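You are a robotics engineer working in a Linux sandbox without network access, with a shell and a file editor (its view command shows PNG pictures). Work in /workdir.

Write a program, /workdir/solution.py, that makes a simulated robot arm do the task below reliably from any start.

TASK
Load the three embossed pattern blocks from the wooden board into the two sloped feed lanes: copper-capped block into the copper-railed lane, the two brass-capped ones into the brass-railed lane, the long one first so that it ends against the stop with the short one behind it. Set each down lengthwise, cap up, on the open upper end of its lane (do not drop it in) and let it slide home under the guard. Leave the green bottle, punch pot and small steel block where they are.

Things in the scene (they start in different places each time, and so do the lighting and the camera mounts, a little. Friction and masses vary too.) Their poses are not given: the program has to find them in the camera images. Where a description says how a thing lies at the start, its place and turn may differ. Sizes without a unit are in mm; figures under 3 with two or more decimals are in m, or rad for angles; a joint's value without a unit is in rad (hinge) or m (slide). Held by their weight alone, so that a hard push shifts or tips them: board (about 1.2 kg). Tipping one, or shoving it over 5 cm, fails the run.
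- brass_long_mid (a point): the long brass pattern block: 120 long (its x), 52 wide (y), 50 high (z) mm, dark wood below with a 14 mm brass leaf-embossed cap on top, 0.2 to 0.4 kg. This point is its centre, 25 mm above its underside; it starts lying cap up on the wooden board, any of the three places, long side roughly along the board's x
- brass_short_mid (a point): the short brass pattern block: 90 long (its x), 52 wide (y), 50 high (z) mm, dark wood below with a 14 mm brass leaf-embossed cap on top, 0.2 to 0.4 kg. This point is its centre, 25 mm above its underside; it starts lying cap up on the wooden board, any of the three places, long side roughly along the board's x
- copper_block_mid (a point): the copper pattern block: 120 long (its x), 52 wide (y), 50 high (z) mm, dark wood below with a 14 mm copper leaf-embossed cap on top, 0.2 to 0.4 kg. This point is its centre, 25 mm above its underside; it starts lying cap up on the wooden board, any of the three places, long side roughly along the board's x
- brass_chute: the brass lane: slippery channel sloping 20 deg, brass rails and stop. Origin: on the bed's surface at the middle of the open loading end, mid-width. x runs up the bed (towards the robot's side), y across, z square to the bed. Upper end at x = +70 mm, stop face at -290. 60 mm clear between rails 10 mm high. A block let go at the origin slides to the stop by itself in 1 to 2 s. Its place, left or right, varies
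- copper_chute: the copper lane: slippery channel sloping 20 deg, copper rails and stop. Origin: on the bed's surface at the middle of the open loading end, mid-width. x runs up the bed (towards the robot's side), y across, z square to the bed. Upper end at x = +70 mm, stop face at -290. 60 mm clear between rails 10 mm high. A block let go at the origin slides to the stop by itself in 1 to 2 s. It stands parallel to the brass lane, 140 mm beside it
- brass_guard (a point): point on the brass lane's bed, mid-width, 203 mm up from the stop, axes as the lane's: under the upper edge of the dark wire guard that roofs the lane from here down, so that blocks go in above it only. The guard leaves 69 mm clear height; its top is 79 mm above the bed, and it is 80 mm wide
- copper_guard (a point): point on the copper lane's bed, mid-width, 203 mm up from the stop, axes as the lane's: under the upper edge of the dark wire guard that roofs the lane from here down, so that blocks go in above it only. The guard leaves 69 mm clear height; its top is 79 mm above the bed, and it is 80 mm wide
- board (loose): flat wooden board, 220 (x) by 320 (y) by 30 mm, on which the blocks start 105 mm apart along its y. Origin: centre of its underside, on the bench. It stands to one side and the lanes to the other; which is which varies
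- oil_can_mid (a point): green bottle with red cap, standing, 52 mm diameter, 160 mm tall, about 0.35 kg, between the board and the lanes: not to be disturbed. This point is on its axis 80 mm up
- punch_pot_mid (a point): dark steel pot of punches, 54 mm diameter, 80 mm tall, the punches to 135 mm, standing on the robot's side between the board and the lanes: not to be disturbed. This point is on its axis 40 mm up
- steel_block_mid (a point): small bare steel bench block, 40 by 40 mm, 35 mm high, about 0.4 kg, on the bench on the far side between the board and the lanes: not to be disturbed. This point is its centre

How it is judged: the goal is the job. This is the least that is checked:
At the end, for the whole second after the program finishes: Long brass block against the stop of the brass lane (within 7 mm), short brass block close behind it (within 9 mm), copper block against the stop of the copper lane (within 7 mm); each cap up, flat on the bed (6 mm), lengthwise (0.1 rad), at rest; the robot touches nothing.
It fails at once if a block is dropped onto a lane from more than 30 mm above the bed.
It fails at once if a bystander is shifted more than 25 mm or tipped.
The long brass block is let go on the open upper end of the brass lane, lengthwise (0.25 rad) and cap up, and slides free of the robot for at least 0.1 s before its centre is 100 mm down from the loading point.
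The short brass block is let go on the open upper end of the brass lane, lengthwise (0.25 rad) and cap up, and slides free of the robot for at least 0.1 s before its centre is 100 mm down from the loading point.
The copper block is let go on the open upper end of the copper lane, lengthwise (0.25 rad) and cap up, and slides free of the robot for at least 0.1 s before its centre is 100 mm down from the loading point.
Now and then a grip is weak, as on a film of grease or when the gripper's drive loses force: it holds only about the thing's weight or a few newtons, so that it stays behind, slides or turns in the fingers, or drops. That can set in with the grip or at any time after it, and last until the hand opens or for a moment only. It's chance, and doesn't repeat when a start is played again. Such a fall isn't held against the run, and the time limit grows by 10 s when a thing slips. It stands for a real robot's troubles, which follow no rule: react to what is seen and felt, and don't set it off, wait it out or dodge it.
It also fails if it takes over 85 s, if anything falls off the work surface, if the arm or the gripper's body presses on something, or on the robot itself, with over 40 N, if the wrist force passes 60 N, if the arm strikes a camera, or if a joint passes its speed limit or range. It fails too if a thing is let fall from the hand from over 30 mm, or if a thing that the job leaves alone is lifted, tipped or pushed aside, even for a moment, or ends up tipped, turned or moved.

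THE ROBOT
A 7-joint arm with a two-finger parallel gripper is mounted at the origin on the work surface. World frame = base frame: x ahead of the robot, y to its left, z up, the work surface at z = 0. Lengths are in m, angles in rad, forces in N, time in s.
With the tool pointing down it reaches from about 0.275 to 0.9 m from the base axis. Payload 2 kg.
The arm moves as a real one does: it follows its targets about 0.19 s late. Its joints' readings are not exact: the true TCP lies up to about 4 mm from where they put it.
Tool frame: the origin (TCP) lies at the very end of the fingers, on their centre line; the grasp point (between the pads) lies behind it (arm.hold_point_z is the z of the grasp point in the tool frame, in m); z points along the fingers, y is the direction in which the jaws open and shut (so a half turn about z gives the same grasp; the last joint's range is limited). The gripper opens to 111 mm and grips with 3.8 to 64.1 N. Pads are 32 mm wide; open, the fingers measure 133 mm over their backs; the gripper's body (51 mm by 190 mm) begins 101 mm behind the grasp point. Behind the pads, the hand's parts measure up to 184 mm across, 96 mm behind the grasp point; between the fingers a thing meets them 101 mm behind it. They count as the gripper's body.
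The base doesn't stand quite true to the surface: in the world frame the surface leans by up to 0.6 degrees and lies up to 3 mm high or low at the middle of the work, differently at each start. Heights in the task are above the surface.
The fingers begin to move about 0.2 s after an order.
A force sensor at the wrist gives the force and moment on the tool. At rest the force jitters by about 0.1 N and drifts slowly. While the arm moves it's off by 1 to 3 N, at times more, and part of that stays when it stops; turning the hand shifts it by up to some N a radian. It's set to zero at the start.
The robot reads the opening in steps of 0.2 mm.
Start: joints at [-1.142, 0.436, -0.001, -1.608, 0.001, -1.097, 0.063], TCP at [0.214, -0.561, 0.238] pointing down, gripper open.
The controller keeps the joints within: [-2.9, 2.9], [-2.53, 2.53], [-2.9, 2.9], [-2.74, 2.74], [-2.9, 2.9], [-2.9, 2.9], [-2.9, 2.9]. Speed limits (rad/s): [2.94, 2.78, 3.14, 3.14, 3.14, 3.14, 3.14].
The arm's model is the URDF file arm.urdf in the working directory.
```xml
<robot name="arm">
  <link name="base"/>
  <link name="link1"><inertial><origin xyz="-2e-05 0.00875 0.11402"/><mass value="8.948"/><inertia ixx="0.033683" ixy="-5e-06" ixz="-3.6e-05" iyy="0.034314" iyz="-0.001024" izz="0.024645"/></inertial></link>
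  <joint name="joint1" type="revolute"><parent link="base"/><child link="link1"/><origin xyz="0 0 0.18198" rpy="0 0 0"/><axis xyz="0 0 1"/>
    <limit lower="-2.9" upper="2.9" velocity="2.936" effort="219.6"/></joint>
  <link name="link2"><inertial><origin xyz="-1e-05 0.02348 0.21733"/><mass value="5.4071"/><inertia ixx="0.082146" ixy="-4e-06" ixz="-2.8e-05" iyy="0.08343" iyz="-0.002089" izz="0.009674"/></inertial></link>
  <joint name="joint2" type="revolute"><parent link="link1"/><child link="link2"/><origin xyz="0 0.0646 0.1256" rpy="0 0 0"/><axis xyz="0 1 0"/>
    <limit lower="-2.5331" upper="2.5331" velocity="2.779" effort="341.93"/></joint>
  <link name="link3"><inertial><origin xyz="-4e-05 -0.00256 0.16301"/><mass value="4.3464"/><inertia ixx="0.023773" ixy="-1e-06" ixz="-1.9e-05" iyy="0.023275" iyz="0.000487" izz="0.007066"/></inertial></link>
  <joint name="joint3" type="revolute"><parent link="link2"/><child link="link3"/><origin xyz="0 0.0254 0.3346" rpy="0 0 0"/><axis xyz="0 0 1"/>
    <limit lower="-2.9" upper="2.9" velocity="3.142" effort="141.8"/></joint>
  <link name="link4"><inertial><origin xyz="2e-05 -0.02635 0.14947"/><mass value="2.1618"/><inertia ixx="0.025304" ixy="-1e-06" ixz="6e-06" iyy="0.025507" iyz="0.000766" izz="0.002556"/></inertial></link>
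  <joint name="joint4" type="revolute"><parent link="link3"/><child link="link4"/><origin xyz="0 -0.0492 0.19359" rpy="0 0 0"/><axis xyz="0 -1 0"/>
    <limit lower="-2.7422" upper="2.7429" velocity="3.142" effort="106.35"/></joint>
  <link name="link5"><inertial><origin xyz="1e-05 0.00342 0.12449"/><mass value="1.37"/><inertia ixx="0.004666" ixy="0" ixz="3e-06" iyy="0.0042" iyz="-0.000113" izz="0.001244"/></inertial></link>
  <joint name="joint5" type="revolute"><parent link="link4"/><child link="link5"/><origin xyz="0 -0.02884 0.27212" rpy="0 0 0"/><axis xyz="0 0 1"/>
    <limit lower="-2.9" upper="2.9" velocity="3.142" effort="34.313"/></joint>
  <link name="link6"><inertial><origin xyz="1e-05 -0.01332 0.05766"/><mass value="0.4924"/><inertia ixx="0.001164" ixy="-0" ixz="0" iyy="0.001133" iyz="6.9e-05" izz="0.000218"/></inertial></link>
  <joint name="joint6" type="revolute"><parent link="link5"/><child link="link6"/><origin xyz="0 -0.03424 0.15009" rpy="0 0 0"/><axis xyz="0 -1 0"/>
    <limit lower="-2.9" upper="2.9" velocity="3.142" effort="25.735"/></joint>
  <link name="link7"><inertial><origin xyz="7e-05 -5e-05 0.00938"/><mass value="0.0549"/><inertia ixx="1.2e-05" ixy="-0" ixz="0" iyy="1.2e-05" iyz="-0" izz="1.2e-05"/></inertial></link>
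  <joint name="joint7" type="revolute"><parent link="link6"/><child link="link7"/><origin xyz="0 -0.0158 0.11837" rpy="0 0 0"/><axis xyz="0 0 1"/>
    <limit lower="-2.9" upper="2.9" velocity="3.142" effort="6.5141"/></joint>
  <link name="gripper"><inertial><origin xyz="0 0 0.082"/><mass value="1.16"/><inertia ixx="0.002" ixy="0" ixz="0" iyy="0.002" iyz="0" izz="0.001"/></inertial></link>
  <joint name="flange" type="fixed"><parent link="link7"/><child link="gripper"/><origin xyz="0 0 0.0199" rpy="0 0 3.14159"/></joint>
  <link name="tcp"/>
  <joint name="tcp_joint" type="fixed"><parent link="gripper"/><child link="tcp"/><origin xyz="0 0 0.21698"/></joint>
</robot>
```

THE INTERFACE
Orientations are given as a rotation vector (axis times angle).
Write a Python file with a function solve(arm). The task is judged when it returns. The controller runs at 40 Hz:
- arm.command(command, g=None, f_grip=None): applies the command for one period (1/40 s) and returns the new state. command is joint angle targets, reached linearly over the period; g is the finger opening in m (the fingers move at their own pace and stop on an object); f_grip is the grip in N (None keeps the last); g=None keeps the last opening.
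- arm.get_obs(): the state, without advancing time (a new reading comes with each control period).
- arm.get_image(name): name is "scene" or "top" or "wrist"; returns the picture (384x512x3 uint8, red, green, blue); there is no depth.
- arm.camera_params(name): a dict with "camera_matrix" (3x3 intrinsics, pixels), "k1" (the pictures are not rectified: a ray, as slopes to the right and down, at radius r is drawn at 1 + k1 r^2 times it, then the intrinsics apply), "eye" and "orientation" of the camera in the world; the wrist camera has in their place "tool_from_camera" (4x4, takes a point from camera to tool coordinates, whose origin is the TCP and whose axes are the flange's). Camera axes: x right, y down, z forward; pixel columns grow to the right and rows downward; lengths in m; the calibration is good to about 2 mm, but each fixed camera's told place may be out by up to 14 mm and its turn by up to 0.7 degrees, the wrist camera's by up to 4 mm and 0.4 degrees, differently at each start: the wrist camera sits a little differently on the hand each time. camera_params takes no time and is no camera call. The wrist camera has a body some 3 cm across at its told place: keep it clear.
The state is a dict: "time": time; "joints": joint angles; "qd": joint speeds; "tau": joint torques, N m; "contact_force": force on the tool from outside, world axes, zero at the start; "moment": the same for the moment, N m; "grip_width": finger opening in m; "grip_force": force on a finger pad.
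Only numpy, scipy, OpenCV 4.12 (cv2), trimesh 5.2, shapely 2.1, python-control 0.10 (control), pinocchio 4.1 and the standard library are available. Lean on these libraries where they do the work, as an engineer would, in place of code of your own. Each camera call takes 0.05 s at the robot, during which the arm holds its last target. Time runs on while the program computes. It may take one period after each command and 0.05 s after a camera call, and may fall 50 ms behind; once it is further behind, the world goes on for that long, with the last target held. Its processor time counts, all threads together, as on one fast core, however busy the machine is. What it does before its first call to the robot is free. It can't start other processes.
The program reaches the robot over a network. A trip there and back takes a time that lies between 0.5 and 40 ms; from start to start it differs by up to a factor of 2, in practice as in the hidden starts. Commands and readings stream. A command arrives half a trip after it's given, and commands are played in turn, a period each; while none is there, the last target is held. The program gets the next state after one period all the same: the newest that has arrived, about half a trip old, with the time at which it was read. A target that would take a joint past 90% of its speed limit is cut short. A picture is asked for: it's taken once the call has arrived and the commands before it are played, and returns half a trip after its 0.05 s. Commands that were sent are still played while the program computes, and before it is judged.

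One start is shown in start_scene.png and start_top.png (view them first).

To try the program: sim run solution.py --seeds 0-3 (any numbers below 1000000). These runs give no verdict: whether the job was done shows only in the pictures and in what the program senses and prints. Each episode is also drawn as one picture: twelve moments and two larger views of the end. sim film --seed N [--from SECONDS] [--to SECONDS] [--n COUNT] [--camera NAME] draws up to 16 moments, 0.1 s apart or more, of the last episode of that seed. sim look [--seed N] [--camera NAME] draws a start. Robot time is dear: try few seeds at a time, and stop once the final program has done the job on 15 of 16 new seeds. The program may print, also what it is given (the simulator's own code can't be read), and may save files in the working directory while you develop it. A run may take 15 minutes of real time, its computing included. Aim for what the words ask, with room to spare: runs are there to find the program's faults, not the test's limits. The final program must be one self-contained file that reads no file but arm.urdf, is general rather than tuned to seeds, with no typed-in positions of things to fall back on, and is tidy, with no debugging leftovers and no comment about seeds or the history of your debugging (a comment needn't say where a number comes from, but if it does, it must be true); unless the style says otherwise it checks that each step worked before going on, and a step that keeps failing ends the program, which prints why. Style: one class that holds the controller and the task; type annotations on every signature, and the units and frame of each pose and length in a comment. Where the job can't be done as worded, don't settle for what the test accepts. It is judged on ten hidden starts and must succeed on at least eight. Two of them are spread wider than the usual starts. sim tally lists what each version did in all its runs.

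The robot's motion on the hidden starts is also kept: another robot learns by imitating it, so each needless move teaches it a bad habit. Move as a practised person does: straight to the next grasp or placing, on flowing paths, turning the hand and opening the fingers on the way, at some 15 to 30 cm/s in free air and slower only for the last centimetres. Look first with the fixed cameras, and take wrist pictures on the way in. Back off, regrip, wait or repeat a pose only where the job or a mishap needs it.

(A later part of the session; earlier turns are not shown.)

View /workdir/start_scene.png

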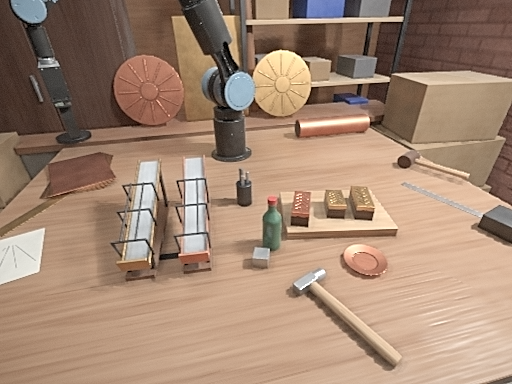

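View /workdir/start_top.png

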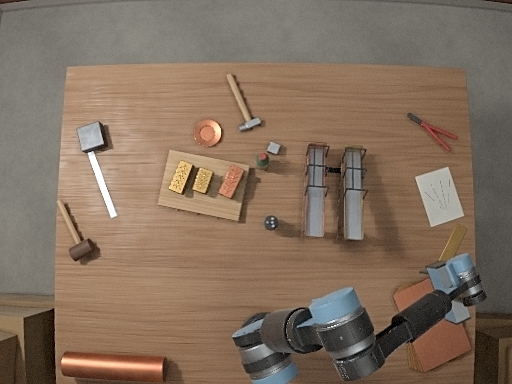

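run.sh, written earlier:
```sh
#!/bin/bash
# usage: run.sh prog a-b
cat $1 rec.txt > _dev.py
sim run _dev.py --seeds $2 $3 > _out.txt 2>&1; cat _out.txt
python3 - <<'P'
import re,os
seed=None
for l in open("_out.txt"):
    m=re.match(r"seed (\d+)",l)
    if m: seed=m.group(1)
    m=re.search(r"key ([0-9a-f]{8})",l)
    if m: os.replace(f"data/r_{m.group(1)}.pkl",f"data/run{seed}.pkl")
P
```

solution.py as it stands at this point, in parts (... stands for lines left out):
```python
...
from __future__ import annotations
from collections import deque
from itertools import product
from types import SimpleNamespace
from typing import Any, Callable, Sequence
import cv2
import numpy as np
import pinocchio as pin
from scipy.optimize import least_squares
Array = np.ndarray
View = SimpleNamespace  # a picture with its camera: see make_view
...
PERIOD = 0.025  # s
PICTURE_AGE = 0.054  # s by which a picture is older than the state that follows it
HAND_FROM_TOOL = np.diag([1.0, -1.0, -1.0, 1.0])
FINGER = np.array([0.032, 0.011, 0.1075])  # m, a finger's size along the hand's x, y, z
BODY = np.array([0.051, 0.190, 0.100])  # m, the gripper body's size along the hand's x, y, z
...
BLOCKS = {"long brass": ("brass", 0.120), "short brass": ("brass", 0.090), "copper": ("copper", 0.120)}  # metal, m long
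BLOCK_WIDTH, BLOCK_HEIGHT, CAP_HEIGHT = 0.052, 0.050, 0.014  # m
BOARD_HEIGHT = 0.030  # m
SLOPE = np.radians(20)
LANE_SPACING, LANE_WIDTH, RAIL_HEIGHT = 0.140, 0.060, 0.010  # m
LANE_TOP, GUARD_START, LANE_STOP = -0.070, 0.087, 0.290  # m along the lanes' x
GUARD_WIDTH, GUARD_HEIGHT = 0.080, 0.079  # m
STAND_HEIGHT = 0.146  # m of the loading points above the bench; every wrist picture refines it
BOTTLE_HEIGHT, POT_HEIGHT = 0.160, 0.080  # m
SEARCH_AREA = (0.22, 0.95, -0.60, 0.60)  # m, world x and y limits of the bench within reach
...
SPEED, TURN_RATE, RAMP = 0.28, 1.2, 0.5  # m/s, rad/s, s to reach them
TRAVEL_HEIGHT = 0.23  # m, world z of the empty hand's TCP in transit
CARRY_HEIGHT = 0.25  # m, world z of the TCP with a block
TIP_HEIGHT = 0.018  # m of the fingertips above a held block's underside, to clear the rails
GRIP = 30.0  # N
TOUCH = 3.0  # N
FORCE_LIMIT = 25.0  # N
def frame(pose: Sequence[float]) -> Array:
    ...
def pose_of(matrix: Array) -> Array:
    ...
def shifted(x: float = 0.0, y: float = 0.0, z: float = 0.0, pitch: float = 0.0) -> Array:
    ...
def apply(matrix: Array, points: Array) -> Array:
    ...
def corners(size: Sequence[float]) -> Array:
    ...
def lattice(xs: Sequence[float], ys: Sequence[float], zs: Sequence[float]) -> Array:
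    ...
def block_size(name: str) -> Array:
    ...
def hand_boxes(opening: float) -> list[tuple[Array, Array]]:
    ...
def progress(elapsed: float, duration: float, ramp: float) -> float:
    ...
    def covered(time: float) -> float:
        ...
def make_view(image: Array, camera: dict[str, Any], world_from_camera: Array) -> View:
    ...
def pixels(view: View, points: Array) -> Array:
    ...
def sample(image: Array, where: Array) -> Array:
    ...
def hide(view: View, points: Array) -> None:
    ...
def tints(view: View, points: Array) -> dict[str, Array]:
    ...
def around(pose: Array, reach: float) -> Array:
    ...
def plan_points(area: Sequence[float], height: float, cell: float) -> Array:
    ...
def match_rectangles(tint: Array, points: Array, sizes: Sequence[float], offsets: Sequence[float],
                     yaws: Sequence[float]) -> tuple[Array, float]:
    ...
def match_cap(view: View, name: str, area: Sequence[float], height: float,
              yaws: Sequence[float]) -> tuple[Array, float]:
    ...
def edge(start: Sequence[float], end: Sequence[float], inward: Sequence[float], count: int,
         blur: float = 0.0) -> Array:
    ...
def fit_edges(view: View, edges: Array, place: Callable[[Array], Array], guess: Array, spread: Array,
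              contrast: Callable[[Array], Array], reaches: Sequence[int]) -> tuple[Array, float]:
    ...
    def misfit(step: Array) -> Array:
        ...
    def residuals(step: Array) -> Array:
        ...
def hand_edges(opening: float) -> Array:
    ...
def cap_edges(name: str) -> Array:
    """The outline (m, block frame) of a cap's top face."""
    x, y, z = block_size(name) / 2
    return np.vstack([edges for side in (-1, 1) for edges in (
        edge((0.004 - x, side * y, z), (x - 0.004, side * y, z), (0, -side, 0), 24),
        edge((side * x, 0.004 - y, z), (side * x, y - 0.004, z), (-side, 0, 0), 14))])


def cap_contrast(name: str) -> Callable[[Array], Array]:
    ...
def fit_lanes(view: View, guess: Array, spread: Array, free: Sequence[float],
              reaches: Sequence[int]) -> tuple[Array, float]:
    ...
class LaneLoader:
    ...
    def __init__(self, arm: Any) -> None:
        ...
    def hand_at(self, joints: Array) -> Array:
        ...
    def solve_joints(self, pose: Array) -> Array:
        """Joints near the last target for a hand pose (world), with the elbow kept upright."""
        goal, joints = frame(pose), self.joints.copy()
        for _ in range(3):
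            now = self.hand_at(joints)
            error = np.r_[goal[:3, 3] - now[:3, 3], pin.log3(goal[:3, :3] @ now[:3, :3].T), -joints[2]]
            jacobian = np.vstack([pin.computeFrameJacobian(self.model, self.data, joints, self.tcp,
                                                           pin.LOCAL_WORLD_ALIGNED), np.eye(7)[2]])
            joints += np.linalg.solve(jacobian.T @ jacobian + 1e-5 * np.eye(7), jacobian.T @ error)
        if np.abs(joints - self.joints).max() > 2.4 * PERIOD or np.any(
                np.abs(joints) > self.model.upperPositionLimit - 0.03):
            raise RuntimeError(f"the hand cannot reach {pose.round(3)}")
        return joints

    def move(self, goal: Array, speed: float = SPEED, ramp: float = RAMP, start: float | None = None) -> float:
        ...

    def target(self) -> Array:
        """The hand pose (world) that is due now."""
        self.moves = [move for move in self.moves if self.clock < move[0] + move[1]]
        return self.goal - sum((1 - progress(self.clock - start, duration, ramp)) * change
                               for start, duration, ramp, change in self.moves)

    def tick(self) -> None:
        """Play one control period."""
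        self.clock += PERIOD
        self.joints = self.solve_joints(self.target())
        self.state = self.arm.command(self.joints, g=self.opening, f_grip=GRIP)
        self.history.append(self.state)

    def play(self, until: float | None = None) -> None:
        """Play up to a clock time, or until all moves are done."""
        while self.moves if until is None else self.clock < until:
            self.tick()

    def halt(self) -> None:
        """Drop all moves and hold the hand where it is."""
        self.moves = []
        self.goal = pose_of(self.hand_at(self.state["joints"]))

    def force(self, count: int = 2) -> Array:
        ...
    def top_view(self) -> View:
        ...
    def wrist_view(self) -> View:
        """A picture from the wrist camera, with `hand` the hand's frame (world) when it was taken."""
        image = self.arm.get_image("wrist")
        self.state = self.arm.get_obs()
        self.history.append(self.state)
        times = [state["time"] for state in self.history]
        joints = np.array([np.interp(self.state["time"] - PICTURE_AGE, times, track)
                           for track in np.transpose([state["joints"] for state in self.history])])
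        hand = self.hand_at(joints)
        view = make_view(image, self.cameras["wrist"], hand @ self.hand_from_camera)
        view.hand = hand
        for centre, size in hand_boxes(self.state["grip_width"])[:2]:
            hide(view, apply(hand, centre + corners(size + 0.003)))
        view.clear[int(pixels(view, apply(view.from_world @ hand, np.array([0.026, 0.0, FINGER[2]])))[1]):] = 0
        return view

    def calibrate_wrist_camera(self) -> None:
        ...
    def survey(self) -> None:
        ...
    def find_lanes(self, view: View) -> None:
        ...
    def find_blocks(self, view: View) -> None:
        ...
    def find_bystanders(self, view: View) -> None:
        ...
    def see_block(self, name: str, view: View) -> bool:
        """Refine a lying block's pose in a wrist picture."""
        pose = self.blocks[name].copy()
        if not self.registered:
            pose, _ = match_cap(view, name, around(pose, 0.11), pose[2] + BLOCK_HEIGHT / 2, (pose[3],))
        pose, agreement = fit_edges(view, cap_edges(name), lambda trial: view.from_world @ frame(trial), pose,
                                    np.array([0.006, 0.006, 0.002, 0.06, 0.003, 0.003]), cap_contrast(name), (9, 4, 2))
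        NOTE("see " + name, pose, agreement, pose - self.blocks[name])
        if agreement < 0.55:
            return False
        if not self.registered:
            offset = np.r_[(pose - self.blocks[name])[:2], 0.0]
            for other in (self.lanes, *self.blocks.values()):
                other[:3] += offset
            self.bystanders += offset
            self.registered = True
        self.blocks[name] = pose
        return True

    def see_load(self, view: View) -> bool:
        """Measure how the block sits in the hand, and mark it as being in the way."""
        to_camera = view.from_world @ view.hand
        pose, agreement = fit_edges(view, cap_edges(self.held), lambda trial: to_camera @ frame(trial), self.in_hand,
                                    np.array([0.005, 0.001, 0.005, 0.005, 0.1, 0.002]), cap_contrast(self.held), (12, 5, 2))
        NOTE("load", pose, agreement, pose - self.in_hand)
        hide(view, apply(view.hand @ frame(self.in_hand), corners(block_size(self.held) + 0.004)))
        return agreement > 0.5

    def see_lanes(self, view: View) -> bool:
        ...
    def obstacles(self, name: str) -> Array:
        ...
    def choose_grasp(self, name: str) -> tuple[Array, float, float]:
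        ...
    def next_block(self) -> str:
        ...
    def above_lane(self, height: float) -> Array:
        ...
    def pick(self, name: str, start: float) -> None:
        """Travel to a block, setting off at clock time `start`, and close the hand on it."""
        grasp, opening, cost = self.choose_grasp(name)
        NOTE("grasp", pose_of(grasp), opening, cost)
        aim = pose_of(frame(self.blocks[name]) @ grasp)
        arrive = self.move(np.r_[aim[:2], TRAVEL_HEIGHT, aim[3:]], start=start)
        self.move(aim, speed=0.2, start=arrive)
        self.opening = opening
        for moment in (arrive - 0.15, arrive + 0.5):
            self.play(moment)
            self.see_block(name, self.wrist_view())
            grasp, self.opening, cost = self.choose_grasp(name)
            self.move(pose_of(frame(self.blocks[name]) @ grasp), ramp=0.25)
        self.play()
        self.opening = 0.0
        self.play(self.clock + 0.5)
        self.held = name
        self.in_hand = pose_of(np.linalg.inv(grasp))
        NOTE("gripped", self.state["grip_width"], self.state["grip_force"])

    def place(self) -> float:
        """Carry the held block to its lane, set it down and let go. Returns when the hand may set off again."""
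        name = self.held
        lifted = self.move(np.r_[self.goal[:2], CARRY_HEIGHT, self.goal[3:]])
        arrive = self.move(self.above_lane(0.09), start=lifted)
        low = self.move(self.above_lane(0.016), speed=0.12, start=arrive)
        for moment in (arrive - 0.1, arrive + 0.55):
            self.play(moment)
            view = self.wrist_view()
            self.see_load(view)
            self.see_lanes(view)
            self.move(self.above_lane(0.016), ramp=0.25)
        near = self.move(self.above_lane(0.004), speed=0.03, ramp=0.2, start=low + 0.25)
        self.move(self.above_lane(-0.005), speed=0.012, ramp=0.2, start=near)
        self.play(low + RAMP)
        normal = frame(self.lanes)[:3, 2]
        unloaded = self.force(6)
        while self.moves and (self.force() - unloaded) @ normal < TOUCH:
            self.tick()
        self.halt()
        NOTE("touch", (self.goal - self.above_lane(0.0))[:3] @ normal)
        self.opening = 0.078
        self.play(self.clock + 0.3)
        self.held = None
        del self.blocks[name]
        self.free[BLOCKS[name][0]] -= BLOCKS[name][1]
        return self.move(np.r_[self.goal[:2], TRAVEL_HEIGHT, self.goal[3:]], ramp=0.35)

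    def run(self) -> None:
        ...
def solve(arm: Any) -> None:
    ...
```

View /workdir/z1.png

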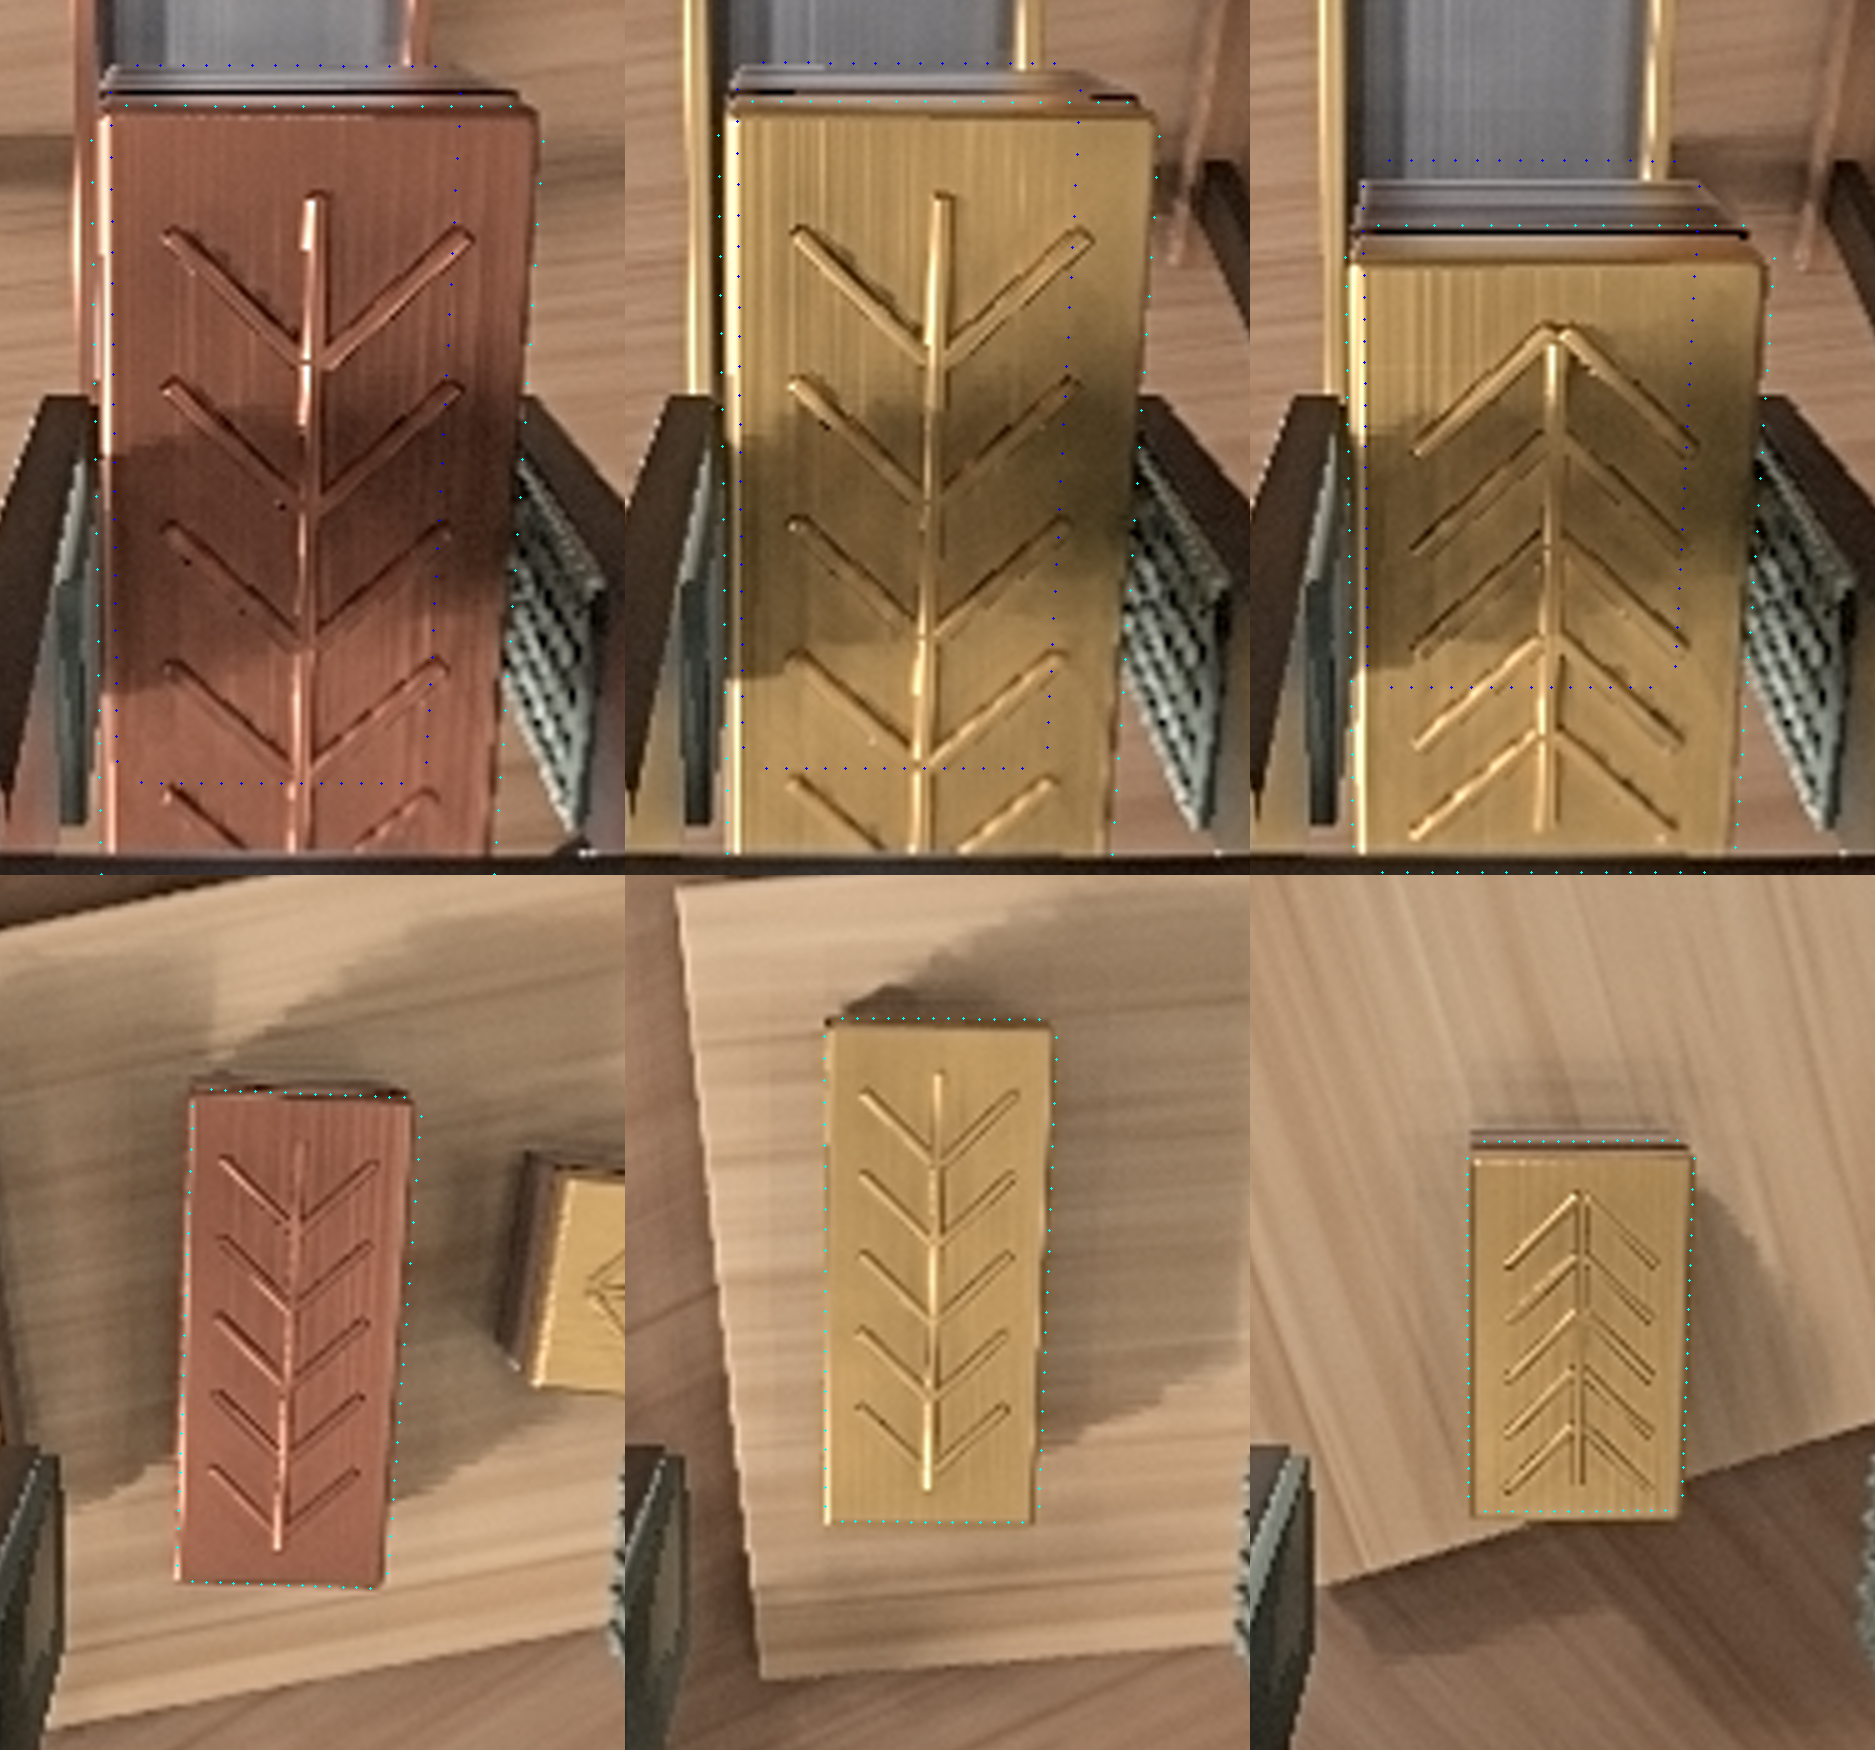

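```bash
cd /workdir; python3 - <<'E'
s=open("solution.py").read()
s=s.replace('''    """The outline (m, block frame) of a cap's top face."""
    x, y, z = block_size(name) / 2
''','''    """The outline (m, block frame) of a cap's top face, whose edges are rounded."""
    x, y, z = block_size(name) / 2 - 0.0008
''')
s=s.replace('''    def tick(self) -> None:
        """Play one control period."""
        self.clock += PERIOD
''','''    def tick(self, step: float = PERIOD) -> None:
        """Play one control period, which advances the moves by `step` s."""
        self.clock += step
''')
s=s.replace('''        for centre, size in hand_boxes(self.state["grip_width"])[:2]:
            hide(view, apply(hand, centre + corners(size + 0.003)))
        view.clear[int(pixels(view, apply(view.from_world @ hand, np.array([0.026, 0.0, FINGER[2]])))[1]):] = 0
        return view
''','''        view.clear[int(pixels(view, apply(view.from_world @ hand, np.array([0.021, 0.0, FINGER[2]])))[1]):] = 0
        view.past_body = view.clear.copy()
        for centre, size in hand_boxes(self.state["grip_width"])[:2]:
            hide(view, apply(hand, centre + corners(size + 0.003)))
        return view

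    def glance(self, moment: float, take: Callable[[], View]) -> View:
        """Take a picture at a clock time without breaking stride: the target stands still during the
        call, so it runs ahead by half that time before it and catches up after it."""
        self.play(moment - 2 * PERIOD)
        self.tick(PERIOD + 0.03)
        view = take()
        self.tick(PERIOD + 0.03)
        return view
''')
s=s.replace("2.4 * PERIOD","0.12")
s=s.replace('''        pose, agreement = fit_edges(view, cap_edges(self.held), lambda''','''        close = View(**{**vars(view), "clear": view.past_body})
        pose, agreement = fit_edges(close, cap_edges(self.held), lambda''')
s=s.replace('''        for moment in (arrive - 0.15, arrive + 0.5):
            self.play(moment)
            self.see_block(name, self.wrist_view())''','''        for moment in (arrive + 0.1, arrive + 0.6):
            self.see_block(name, self.glance(moment, self.wrist_view))''')
s=s.replace('''            self.play(moment)
            view = self.wrist_view()
''','''            view = self.glance(moment, self.wrist_view)
''')
s=s.replace("np.array([0.006, 0.006, 0.002, 0.06, 0.003, 0.003])","np.array([0.006, 0.006, 0.0005, 0.06, 0.002, 0.002])")
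s=s.replace('''        near = self.move(self.above_lane(0.004), speed=0.03, ramp=0.2, start=low + 0.25)
        self.move(self.above_lane(-0.005), speed=0.012, ramp=0.2, start=near)
''','''        self.move(self.above_lane(-0.009), speed=0.022, ramp=0.2, start=low + 0.25)
''')
s=s.replace('''        self.play()
        self.opening = 0.0
''','''        self.play()
        self.opening = 0.0
''')
s=s.replace('''        self.history.append(self.state)

    def play''','''        self.history.append(self.state)
        if self.held and self.state["grip_width"] < 0.045:
            NOTE("LOST", self.target())
            self.held = None
            self.halt()
            self.opening = 0.08
            self.play(self.clock + 1.0)
            self.wrist_view()
            self.top_view()
            raise RuntimeError("lost")

    def play''')
open("solution.py","w").write(s)
E
./run.sh solution.py 3-8 | cut -c1-150 | grep -vE "calib|pairings|bystanders|^    0\.[0-9]+ (long|short|copper)"
```

```text
seed 3: ran (28.92 s, 0.05 s of it while the program computed)
  peaks (forces smoothed over 0.04 s; joint_speed as a share of its limit): {'wrist_N': 14.95, 'joint_speed': 0.26}
  printed:
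    0.12 lanes [486.8, -255.3, 146.0, 24.9, 349.1, 0.0] 0.7296 0.5875 [52.20000076293945, -167.5]
    0.17 grasp [0.0, 0.0, -7.0, 0.0, -0.0, 0.0] 0.0800 0.0000
    2.82 see long brass [569.3, 51.7, 55.4, -175.8, 0.3, -0.2] 0.8630 [7.4, 18.3, 0.3, -24.5, 0.3, -0.2]
    3.30 see long brass [567.6, 51.0, 55.6, -182.7, 1.0, -0.1] 0.9079 [-1.7, -0.7, 0.2, -6.8, 0.7, 0.1]
    4.55 gripped 0.0518 29.9954
    6.54 load [0.3, -0.7, 2.1, -0.7, -5.8, 0.0] 0.9200 [0.3, -0.7, -4.9, -0.7, -5.8, 0.0]
    6.54 see lanes [490.6, -239.7, 141.9, 25.3, 348.4, 1.6] 0.8500 [-3.7, -2.7, -4.1, 0.4, -0.7, 1.6]
    7.18 load [0.1, -0.7, 2.4, -1.1, -1.1, 0.0] 0.9400 [0.1, -0.7, -4.6, -1.1, -1.1, 0.0]
    7.18 see lanes [492.5, -239.5, 143.0, 27.8, 345.5, -0.1] 0.8372 [2.0, 0.2, 1.1, 2.5, -3.6, -0.1]
    8.41 touch 0.0013
    8.71 grasp [0.0, 0.0, -7.0, 0.0, -0.0, 0.0] 0.0800 0.0000
    10.92 see copper [548.8, 156.5, 55.0, -230.0, 0.2, -0.1] 0.8947 [-3.8, -6.1, -0.0, 100.7, 0.2, -0.1]
    11.43 see copper [548.1, 158.1, 54.8, -229.0, 0.5, 0.0] 0.9605 [-0.7, 1.5, -0.2, 1.0, 0.3, 0.1]
    12.68 gripped 0.0518 30.0024
    14.55 load [-0.3, -0.6, 2.7, -2.2, -0.5, 0.1] 0.9200 [-0.3, -0.6, -4.3, -2.2, -0.5, 0.1]
    14.55 see lanes [489.1, -239.8, 142.1, 24.8, 351.5, 3.5] 0.8205 [-3.4, -0.3, -0.9, -3.0, 2.5, 3.5]
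    15.21 load [-0.2, -0.6, 2.5, -1.1, -2.5, 0.1] 0.8400 [-0.2, -0.6, -4.5, -1.1, -2.5, 0.1]
    15.21 see lanes [490.9, -238.6, 142.1, 22.6, 347.4, 2.2] 0.6571 [1.8, 1.2, 0.0, -2.2, -1.7, 2.2]
    16.38 touch 0.0019
    16.71 grasp [0.0, 0.0, -7.0, 0.0, -0.0, 0.0] 0.0800 0.0000
    18.77 see short brass [562.3, 258.2, 55.4, -96.4, 0.6, 0.0] 0.8767 [-2.0, -1.9, 0.4, 16.5, 0.6, 0.0]
    19.29 see short brass [561.4, 257.7, 55.6, -109.2, 1.0, 0.1] 0.9079 [-0.9, -0.4, 0.2, -12.8, 0.4, 0.1]
    20.57 gripped 0.0520 29.9422
    23.27 load [2.6, -0.6, 3.2, 3.7, 7.9, 0.0] 0.8750 [2.6, -0.6, -3.8, 3.7, 7.9, 0.0]
    23.27 see lanes [490.8, -237.6, 141.5, 22.9, 349.3, 1.1] 0.6881 [-0.1, 1.0, -0.6, 0.3, 0.2, 1.1]
    23.94 load [2.6, -0.6, 3.3, 3.6, 9.7, 0.0] 0.8571 [2.6, -0.6, -3.7, 3.6, 9.7, 0.0]
    23.94 see lanes [492.1, -239.3, 142.4, 27.8, 346.2, 2.3] 0.7414 [1.3, -1.7, 0.9, 4.9, -2.9, 2.3]
    25.14 touch 0.0016
    key 5dc5cd6f
seed 4: ran (14.38 s, 0.08 s of it while the program computed)
  peaks (forces smoothed over 0.04 s; joint_speed as a share of its limit): {'wrist_N': 15.82, 'joint_speed': 0.21}
  printed:
    0.12 lanes [515.8, 282.8, 146.0, -158.6, 349.1, -0.0] 0.7108 0.7188 [-139.8000030517578, 84.5]
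    0.20 grasp [0.0, 0.0, -7.0, 0.0, -0.0, 0.0] 0.0800 0.0000
    1.79 see long brass [485.0, -249.7, 55.2, 145.9, 0.0, 0.5] 0.8289 [22.1, -0.0, 0.2, 16.8, 0.0, 0.5]
    2.30 see long brass [482.6, -250.0, 55.9, 148.0, 0.4, 0.4] 0.8026 [-2.4, -0.3, 0.7, 2.1, 0.4, -0.1]
    3.58 gripped 0.0518 29.9866
    6.44 load [-0.3, -0.6, 8.5, 1.5, 5.7, 0.0] 0.8913 [-0.3, -0.6, 1.5, 1.5, 5.7, 0.0]
    6.44 see lanes [523.6, 282.4, 148.3, -157.5, 349.4, 1.9] 0.8247 [-14.3, -0.4, 2.3, 1.2, 0.3, 1.9]
    7.08 load [-0.6, -0.7, 8.7, 2.5, 16.7, 0.1] 0.9348 [-0.6, -0.7, 1.7, 2.5, 16.7, 0.1]
    7.08 see lanes [522.8, 282.6, 148.9, -155.6, 350.2, -1.2] 0.7927 [-0.7, 0.2, 0.6, 1.9, 1.2, -1.2]
    8.51 touch -0.0032
    8.81 grasp [0.0, 0.0, -7.0, 0.0, -0.0, 0.0] 0.0800 0.0000
    10.72 see short brass [474.5, -35.0, 55.3, 28.9, 0.0, -0.5] 0.7719 [-0.8, 0.8, 0.3, -5.2, 0.0, -0.5]
    11.24 see short brass [471.1, -34.6, 55.5, 23.1, 0.1, -0.5] 0.7368 [-3.4, 0.4, 0.3, -5.9, 0.1, -0.1]
    12.49 gripped 0.0518 29.9789
    13.07 LOST [471.1, -34.6, 139.5, 23.1, 0.1, -0.5]
    Stopped: the hand cannot reach [ 0.469 -0.035  0.087  0.023  0.006 -0.001]
    key 81f8d6bd
seed 5: ran (33.97 s, 0.05 s of it while the program computed)
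  peaks (forces smoothed over 0.04 s; joint_speed as a share of its limit): {'wrist_N': 18.43, 'joint_speed': 0.24}
  printed:
    0.12 lanes [359.3, -290.6, 146.0, -84.5, 349.1, -0.0] 0.7129 0.7000 [125.0, -115.80000305175781]
    0.17 grasp [0.0, 0.0, -7.0, 0.0, -0.0, 0.0] 0.0800 0.0000
    3.53 see long brass [523.0, 282.3, 55.4, 120.7, 0.1, 0.5] 0.8182 [-1.1, 4.1, 0.4, 90.6, 0.1, 0.5]
    4.05 see long brass [522.0, 283.1, 56.1, 131.0, 0.5, 0.4] 0.6711 [-0.9, 0.9, 0.8, 10.3, 0.4, -0.1]
    5.30 gripped 0.0520 29.8593
    8.33 load [3.1, 0.8, 12.4, 2.8, 21.9, -0.1] 0.6170 [3.1, 0.8, 5.4, 2.8, 21.9, -0.1]
    8.33 see lanes [355.0, -289.0, 145.3, -80.8, 349.7, -0.6] 0.4778 [-3.2, -2.4, -0.7, 3.7, 0.7, -0.6]
    9.00 load [4.5, 1.0, 13.5, -0.7, 36.1, -0.1] 0.7917 [4.5, 1.0, 6.5, -0.7, 36.1, -0.1]
    9.00 see lanes [366.6, -292.0, 144.9, -77.7, 348.5, -0.4] 0.7711 [8.4, -5.5, -1.1, 6.8, -0.5, -0.4]
    10.45 touch -0.0042
    10.75 grasp [0.0, 0.0, -7.0, 0.0, -0.0, 0.0] 0.0800 0.0000
    13.36 see short brass [582.1, 183.1, 55.4, 736.1, -0.0, 0.1] 0.6184 [1.2, -0.2, 0.4, -22.5, -0.0, 0.1]
    13.88 see short brass [582.2, 183.9, 55.9, 737.5, -0.2, -0.0] 0.9868 [0.1, 0.7, 0.5, 1.4, -0.2, -0.1]
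    15.12 gripped 0.0520 29.9730
    17.88 load [2.6, 0.5, 11.5, -2.6, 15.9, -0.1] 0.8000 [2.6, 0.5, 4.5, -2.6, 15.9, -0.1]
    17.88 see lanes [365.5, -289.9, 141.7, -79.0, 351.5, 0.6] 0.5647 [-1.1, 2.2, -3.2, -1.3, 2.4, 0.6]
    18.52 load [2.6, 0.9, 12.6, -4.2, 8.2, -0.1] 0.8200 [2.6, 0.9, 5.6, -4.2, 8.2, -0.1]
    18.52 see lanes [365.1, -291.2, 143.3, -79.5, 347.4, 3.3] 0.8125 [-0.4, -1.4, 1.6, -0.5, -1.6, 3.3]
    19.88 touch -0.0014
    20.20 grasp [0.0, 0.0, -7.0, 0.0, -0.0, 0.0] 0.0800 0.0000
    23.48 see copper [543.7, 385.8, 55.3, -31.3, 0.1, 0.3] 0.5075 [-1.6, -2.0, 0.3, -10.3, 0.1, 0.3]
    23.98 see copper [543.3, 387.2, 55.3, -12.1, 0.1, -0.0] 0.4079 [-2.0, -0.6, 0.3, 8.9, 0.1, -0.0]
    25.25 gripped 0.0520 29.8689
    28.19 load [-2.4, 0.4, 13.1, 2.8, 8.9, -0.1] 0.9091 [-2.4, 0.4, 6.1, 2.8, 8.9, -0.1]
    28.19 see lanes [362.9, -292.1, 141.7, -79.6, 349.9, 3.3] 0.8900 [-2.1, -0.9, -1.5, -0.2, 0.8, 3.3]
    28.86 load [-2.6, 0.5, 13.5, 2.2, 12.4, -0.1] 0.9091 [-2.6, 0.5, 6.5, 2.2, 12.4, -0.1]
    28.86 see lanes [363.3, -290.8, 142.1, -81.9, 347.7, 1.7] 0.6400 [0.3, 1.4, 0.4, -2.3, -1.4, 1.7]
    30.18 touch -0.0015
    key 663881fa
seed 6: ran (30.45 s, 0.07 s of it while the program computed)
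  peaks (forces smoothed over 0.04 s; joint_speed as a share of its limit): {'wrist_N': 14.5, 'joint_speed': 0.23}
  printed:
    0.12 lanes [478.7, 306.4, 146.0, -47.2, 349.1, -0.0] 0.7169 0.7812 [-127.19999694824219, 53.400001525878906]
    0.18 grasp [0.0, 0.0, -7.0, 0.0, -0.0, 0.0] 0.0800 0.0000
    1.77 see long brass [532.2, -321.3, 55.7, -84.0, 0.1, 0.2] 0.6447 [-5.4, 8.8, 0.7, -154.7, 0.1, 0.2]
    2.27 see long brass [532.1, -320.9, 56.1, -84.3, 0.6, 0.2] 0.6842 [-0.1, 0.3, 0.4, -0.3, 0.5, -0.0]
    3.55 gripped 0.0518 30.0037
    6.76 load [-1.1, 0.5, 10.8, -2.3, 37.0, -0.0] 0.8542 [-1.1, 0.5, 3.8, -2.3, 37.0, -0.0]
    6.76 see lanes [477.9, 314.9, 148.0, -50.0, 350.1, 0.5] 0.7476 [4.6, -0.3, 2.0, -2.8, 1.1, 0.5]
    7.39 load [-0.8, 0.1, 9.2, -0.6, 19.8, 0.0] 0.8542 [-0.8, 0.1, 2.2, -0.6, 19.8, 0.0]
    7.39 see lanes [477.4, 314.8, 148.9, -43.9, 350.8, 1.4] 0.6988 [-0.6, -0.1, 0.8, 6.1, 1.8, 1.4]
    8.64 touch 0.0005
    8.94 grasp [0.0, 0.0, -7.0, 0.0, -0.0, 0.0] 0.0800 0.0000
    11.32 see short brass [568.1, -126.5, 54.6, 0.5, -0.5, 0.0] 0.6316 [3.6, 3.1, -0.4, -10.9, -0.5, 0.0]
    11.81 see short brass [568.9, -126.6, 54.5, -14.6, -0.4, 0.1] 0.6579 [0.7, -0.2, -0.1, -15.1, 0.1, 0.1]
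    13.06 gripped 0.0518 29.9940
    15.59 load [2.2, -0.6, 7.9, 1.9, 23.6, 0.1] 0.7222 [2.2, -0.6, 0.9, 1.9, 23.6, 0.1]
    15.59 see lanes [477.7, 315.1, 148.0, -50.4, 351.9, 0.9] 0.8448 [0.4, 0.3, -0.9, -6.5, 2.8, 0.9]
    16.23 load [2.6, -0.1, 9.9, 1.1, 23.3, 0.1] 0.8148 [2.6, -0.1, 2.9, 1.1, 23.3, 0.1]
    16.23 see lanes [477.5, 314.8, 149.1, -43.9, 351.1, 1.8] 0.7340 [-0.3, -0.2, 1.2, 6.5, 2.1, 1.8]
    17.55 touch -0.0011
    17.88 grasp [0.0, 0.0, -7.0, 0.0, -0.0, 0.0] 0.0800 0.0000
    20.58 see copper [542.6, -226.0, 55.1, -373.3, 0.1, -0.0] 0.4342 [-0.9, -0.5, 0.1, -3.8, 0.1, -0.0]
    21.09 see copper [544.4, -224.7, 55.5, -375.1, 0.5, -0.1] 0.4737 [0.9, 0.8, 0.5, -5.5, 0.5, -0.1]
    22.37 gripped 0.0520 29.9110
    24.73 load [1.0, 0.4, 11.1, -2.1, 1.3, -0.1] 0.8125 [1.0, 0.4, 4.1, -2.1, 1.3, -0.1]
    24.73 see lanes [477.5, 315.4, 149.3, -51.4, 353.0, -0.0] 0.6609 [0.1, 0.6, 0.2, -7.5, 3.9, -0.0]
    25.38 load [0.8, 0.2, 10.0, -2.5, 1.0, -0.0] 0.7917 [0.8, 0.2, 3.0, -2.5, 1.0, -0.0]
    25.38 see lanes [478.0, 315.6, 148.8, -50.8, 350.4, 1.0] 0.7778 [0.4, 0.2, -0.5, 0.6, 1.3, 1.0]
    26.68 touch -0.0007
    key bee1df7d
seed 7: ran (31.23 s, 0.05 s of it while the program computed)
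  peaks (forces smoothed over 0.04 s; joint_speed as a share of its limit): {'wrist_N': 20.11, 'joint_speed': 0.21}
  printed:
    0.12 lanes [373.0, -280.7, 146.0, -92.0, 349.1, 0.0] 0.7440 0.7562 [154.6999969482422, -81.0999984741211]
    0.17 grasp [0.0, 0.0, -7.0, 0.0, -0.0, 0.0] 0.0800 0.0000
    2.88 see copper [531.3, 78.8, 55.4, 218.9, 0.2, -0.1] 0.7632 [-5.1, 4.9, 0.4, -32.8, 0.2, -0.1]
    3.39 see copper [532.5, 79.2, 55.7, 222.7, 0.3, -0.1] 0.6316 [1.2, 0.4, 0.3, 3.8, 0.1, -0.0]
    4.64 gripped 0.0520 29.9903
    6.46 load [-0.2, -0.6, 6.2, -0.7, 17.0, 0.1] 0.8750 [-0.2, -0.6, -0.8, -0.7, 17.0, 0.1]
    6.46 see lanes [361.0, -275.7, 144.3, -99.9, 350.1, 0.2] 0.6413 [-6.9, 0.2, -1.7, -7.9, 1.0, 0.2]
    7.12 load [-0.4, -0.7, 6.1, -0.3, 24.3, 0.1] 0.9375 [-0.4, -0.7, -0.9, -0.3, 24.3, 0.1]
    7.12 see lanes [365.2, -276.4, 143.5, -95.7, 345.3, 1.0] 0.4713 [4.2, -0.7, -0.8, 4.2, -3.7, 1.0]
    8.35 touch 0.0008
    8.65 grasp [0.0, 0.0, -7.0, 0.0, -0.0, 0.0] 0.0800 0.0000
    10.69 see long brass [526.4, 191.7, 55.2, 35.0, -0.1, 0.4] 0.8026 [-0.5, 2.0, 0.2, 13.2, -0.1, 0.4]
    11.21 see long brass [526.6, 192.3, 55.6, 30.5, 0.2, 0.3] 0.7500 [0.2, 0.6, 0.4, -4.4, 0.2, -0.1]
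    12.46 gripped 0.0520 29.9835
    15.14 load [1.9, -0.8, 7.2, 0.5, 27.7, 0.1] 0.9600 [1.9, -0.8, 0.2, 0.5, 27.7, 0.1]
    15.14 see lanes [363.9, -273.2, 143.5, -97.4, 346.5, 0.7] 0.5176 [2.9, 2.4, -0.8, 2.5, -2.6, 0.7]
    15.81 load [1.7, -0.7, 7.6, -0.2, 34.9, 0.1] 0.8800 [1.7, -0.7, 0.6, -0.2, 34.9, 0.1]
    15.81 see lanes [366.7, -275.9, 144.7, -100.7, 346.4, 1.2] 0.7736 [2.8, -2.7, 1.3, -3.3, -2.7, 1.2]
    17.23 touch -0.0032
    17.56 grasp [0.0, 0.0, -7.0, 0.0, -0.0, 0.0] 0.0800 0.0000
    20.45 see short brass [586.3, 278.3, 55.2, 45.1, 0.2, 0.2] 0.7895 [-1.1, -0.8, 0.2, 9.4, 0.2, 0.2]
    20.96 see short brass [588.6, 278.5, 55.5, 32.9, 0.1, 0.1] 0.7237 [2.3, 0.2, 0.3, -12.1, -0.0, -0.1]
    22.23 gripped 0.0520 29.9729
    25.27 load [3.5, -0.7, 8.6, -2.5, 38.4, 0.1] 0.7963 [3.5, -0.7, 1.6, -2.5, 38.4, 0.1]
    25.27 see lanes [366.6, -275.5, 143.2, -97.3, 350.1, 1.4] 0.6064 [-0.0, 0.4, -1.6, 3.4, 1.0, 1.4]
    25.94 load [3.6, -0.7, 8.6, -3.2, 37.2, 0.1] 0.8148 [3.6, -0.7, 1.6, -3.2, 37.2, 0.1]
    25.94 see lanes [367.1, -276.0, 145.0, -100.3, 348.1, 1.1] 0.7845 [0.5, -0.5, 1.8, -3.1, -1.0, 1.1]
    27.44 touch -0.0048
    key a3086f48
seed 8: ran (22.22 s, 0.05 s of it while the program computed)
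  peaks (forces smoothed over 0.04 s; joint_speed as a share of its limit): {'wrist_N': 17.06, 'joint_speed': 0.17}
  printed:
    0.12 lanes [453.0, 119.1, 146.0, 95.0, 349.1, -0.0] 0.7643 0.8750 [97.19999694824219, -164.10000610351562]
    0.17 grasp [0.0, 0.0, -7.0, 0.0, -0.0, 0.0] 0.0800 0.0000
    1.99 see long brass [611.9, -291.4, 55.4, -269.5, 0.0, 0.4] 0.7237 [12.1, 15.0, 0.4, -7.3, 0.0, 0.4]
    2.50 see long brass [608.3, -292.0, 55.8, -279.4, 0.7, 0.4] 0.8289 [-3.5, -0.6, 0.4, -10.0, 0.7, 0.0]
    3.77 gripped 0.0518 30.0003
    5.82 load [0.3, -0.7, 4.4, -1.6, 18.8, 0.0] 0.8800 [0.3, -0.7, -2.6, -1.6, 18.8, 0.0]
    5.82 see lanes [449.0, 132.9, 142.0, 97.3, 348.1, -0.3] 0.6496 [-16.1, -1.2, -4.0, 2.3, -0.9, -0.3]
    6.46 load [1.7, -0.8, 4.7, -1.1, 28.8, 0.1] 0.9000 [1.7, -0.8, -2.3, -1.1, 28.8, 0.1]
    6.46 see lanes [449.1, 128.6, 143.7, 97.6, 348.2, 1.4] 0.8182 [0.1, -4.3, 1.7, 0.4, -0.9, 1.4]
    7.58 touch 0.0035
    7.88 grasp [0.0, 0.0, -7.0, 0.0, -0.0, 0.0] 0.0800 0.0000
    9.47 see copper [633.7, -195.2, 55.0, -285.4, -0.0, 0.0] 0.3026 [-0.1, -6.6, -0.0, 1.6, -0.0, 0.0]
    9.98 see copper [630.2, -196.5, 54.7, -280.5, -0.1, 0.1] 0.6053 [-3.5, -7.8, -0.3, 6.5, -0.1, 0.1]
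    11.23 gripped 0.0518 29.9507
    13.45 load [-1.4, -0.7, 5.0, -1.0, -11.0, 0.1] 0.7347 [-1.4, -0.7, -2.0, -1.0, -11.0, 0.1]
    13.45 see lanes [449.1, 131.2, 143.9, 98.7, 349.1, 0.7] 0.6098 [-0.0, 2.6, 0.2, 1.1, 0.1, 0.7]
    14.12 load [-5.0, -0.8, 5.0, -1.7, 10.2, 0.1] 0.8958 [-5.0, -0.8, -2.0, -1.7, 10.2, 0.1]
    14.12 see lanes [448.9, 128.0, 144.7, 100.5, 349.8, 0.3] 0.7184 [-0.2, -3.2, 0.8, 1.8, 0.7, 0.3]
    15.32 touch 0.0014
    15.62 grasp [0.0, 0.0, -7.0, 0.0, -0.0, 0.0] 0.0800 0.0000
    17.95 see short brass [597.4, -287.3, 55.0, -273.0, -0.0, 0.0] 0.0000 [0.0, 0.0, 0.0, 0.0, 0.0, 0.0]
    18.47 see short brass [597.4, -287.3, 55.0, -273.0, -0.0, 0.0] 0.0000 [0.0, 0.0, 0.0, 0.0, 0.0, 0.0]
    19.74 gripped 0.0052 0.0000
    19.77 LOST [597.4, -287.3, 48.0, -273.0, -0.0, 0.0]
    Stopped: lost
    key 6fbf1cb8
seed 3 drawn, picture: /workdir/pics/film_20_3.png
seed 4 drawn, picture: /workdir/pics/film_20_4.png
seed 5 drawn, picture: /workdir/pics/film_20_5.png
seed 6 drawn, picture: /workdir/pics/film_20_6.png
seed 7 drawn, picture: /workdir/pics/film_20_7.png
seed 8 drawn, picture: /workdir/pics/film_20_8.png
6 run
```

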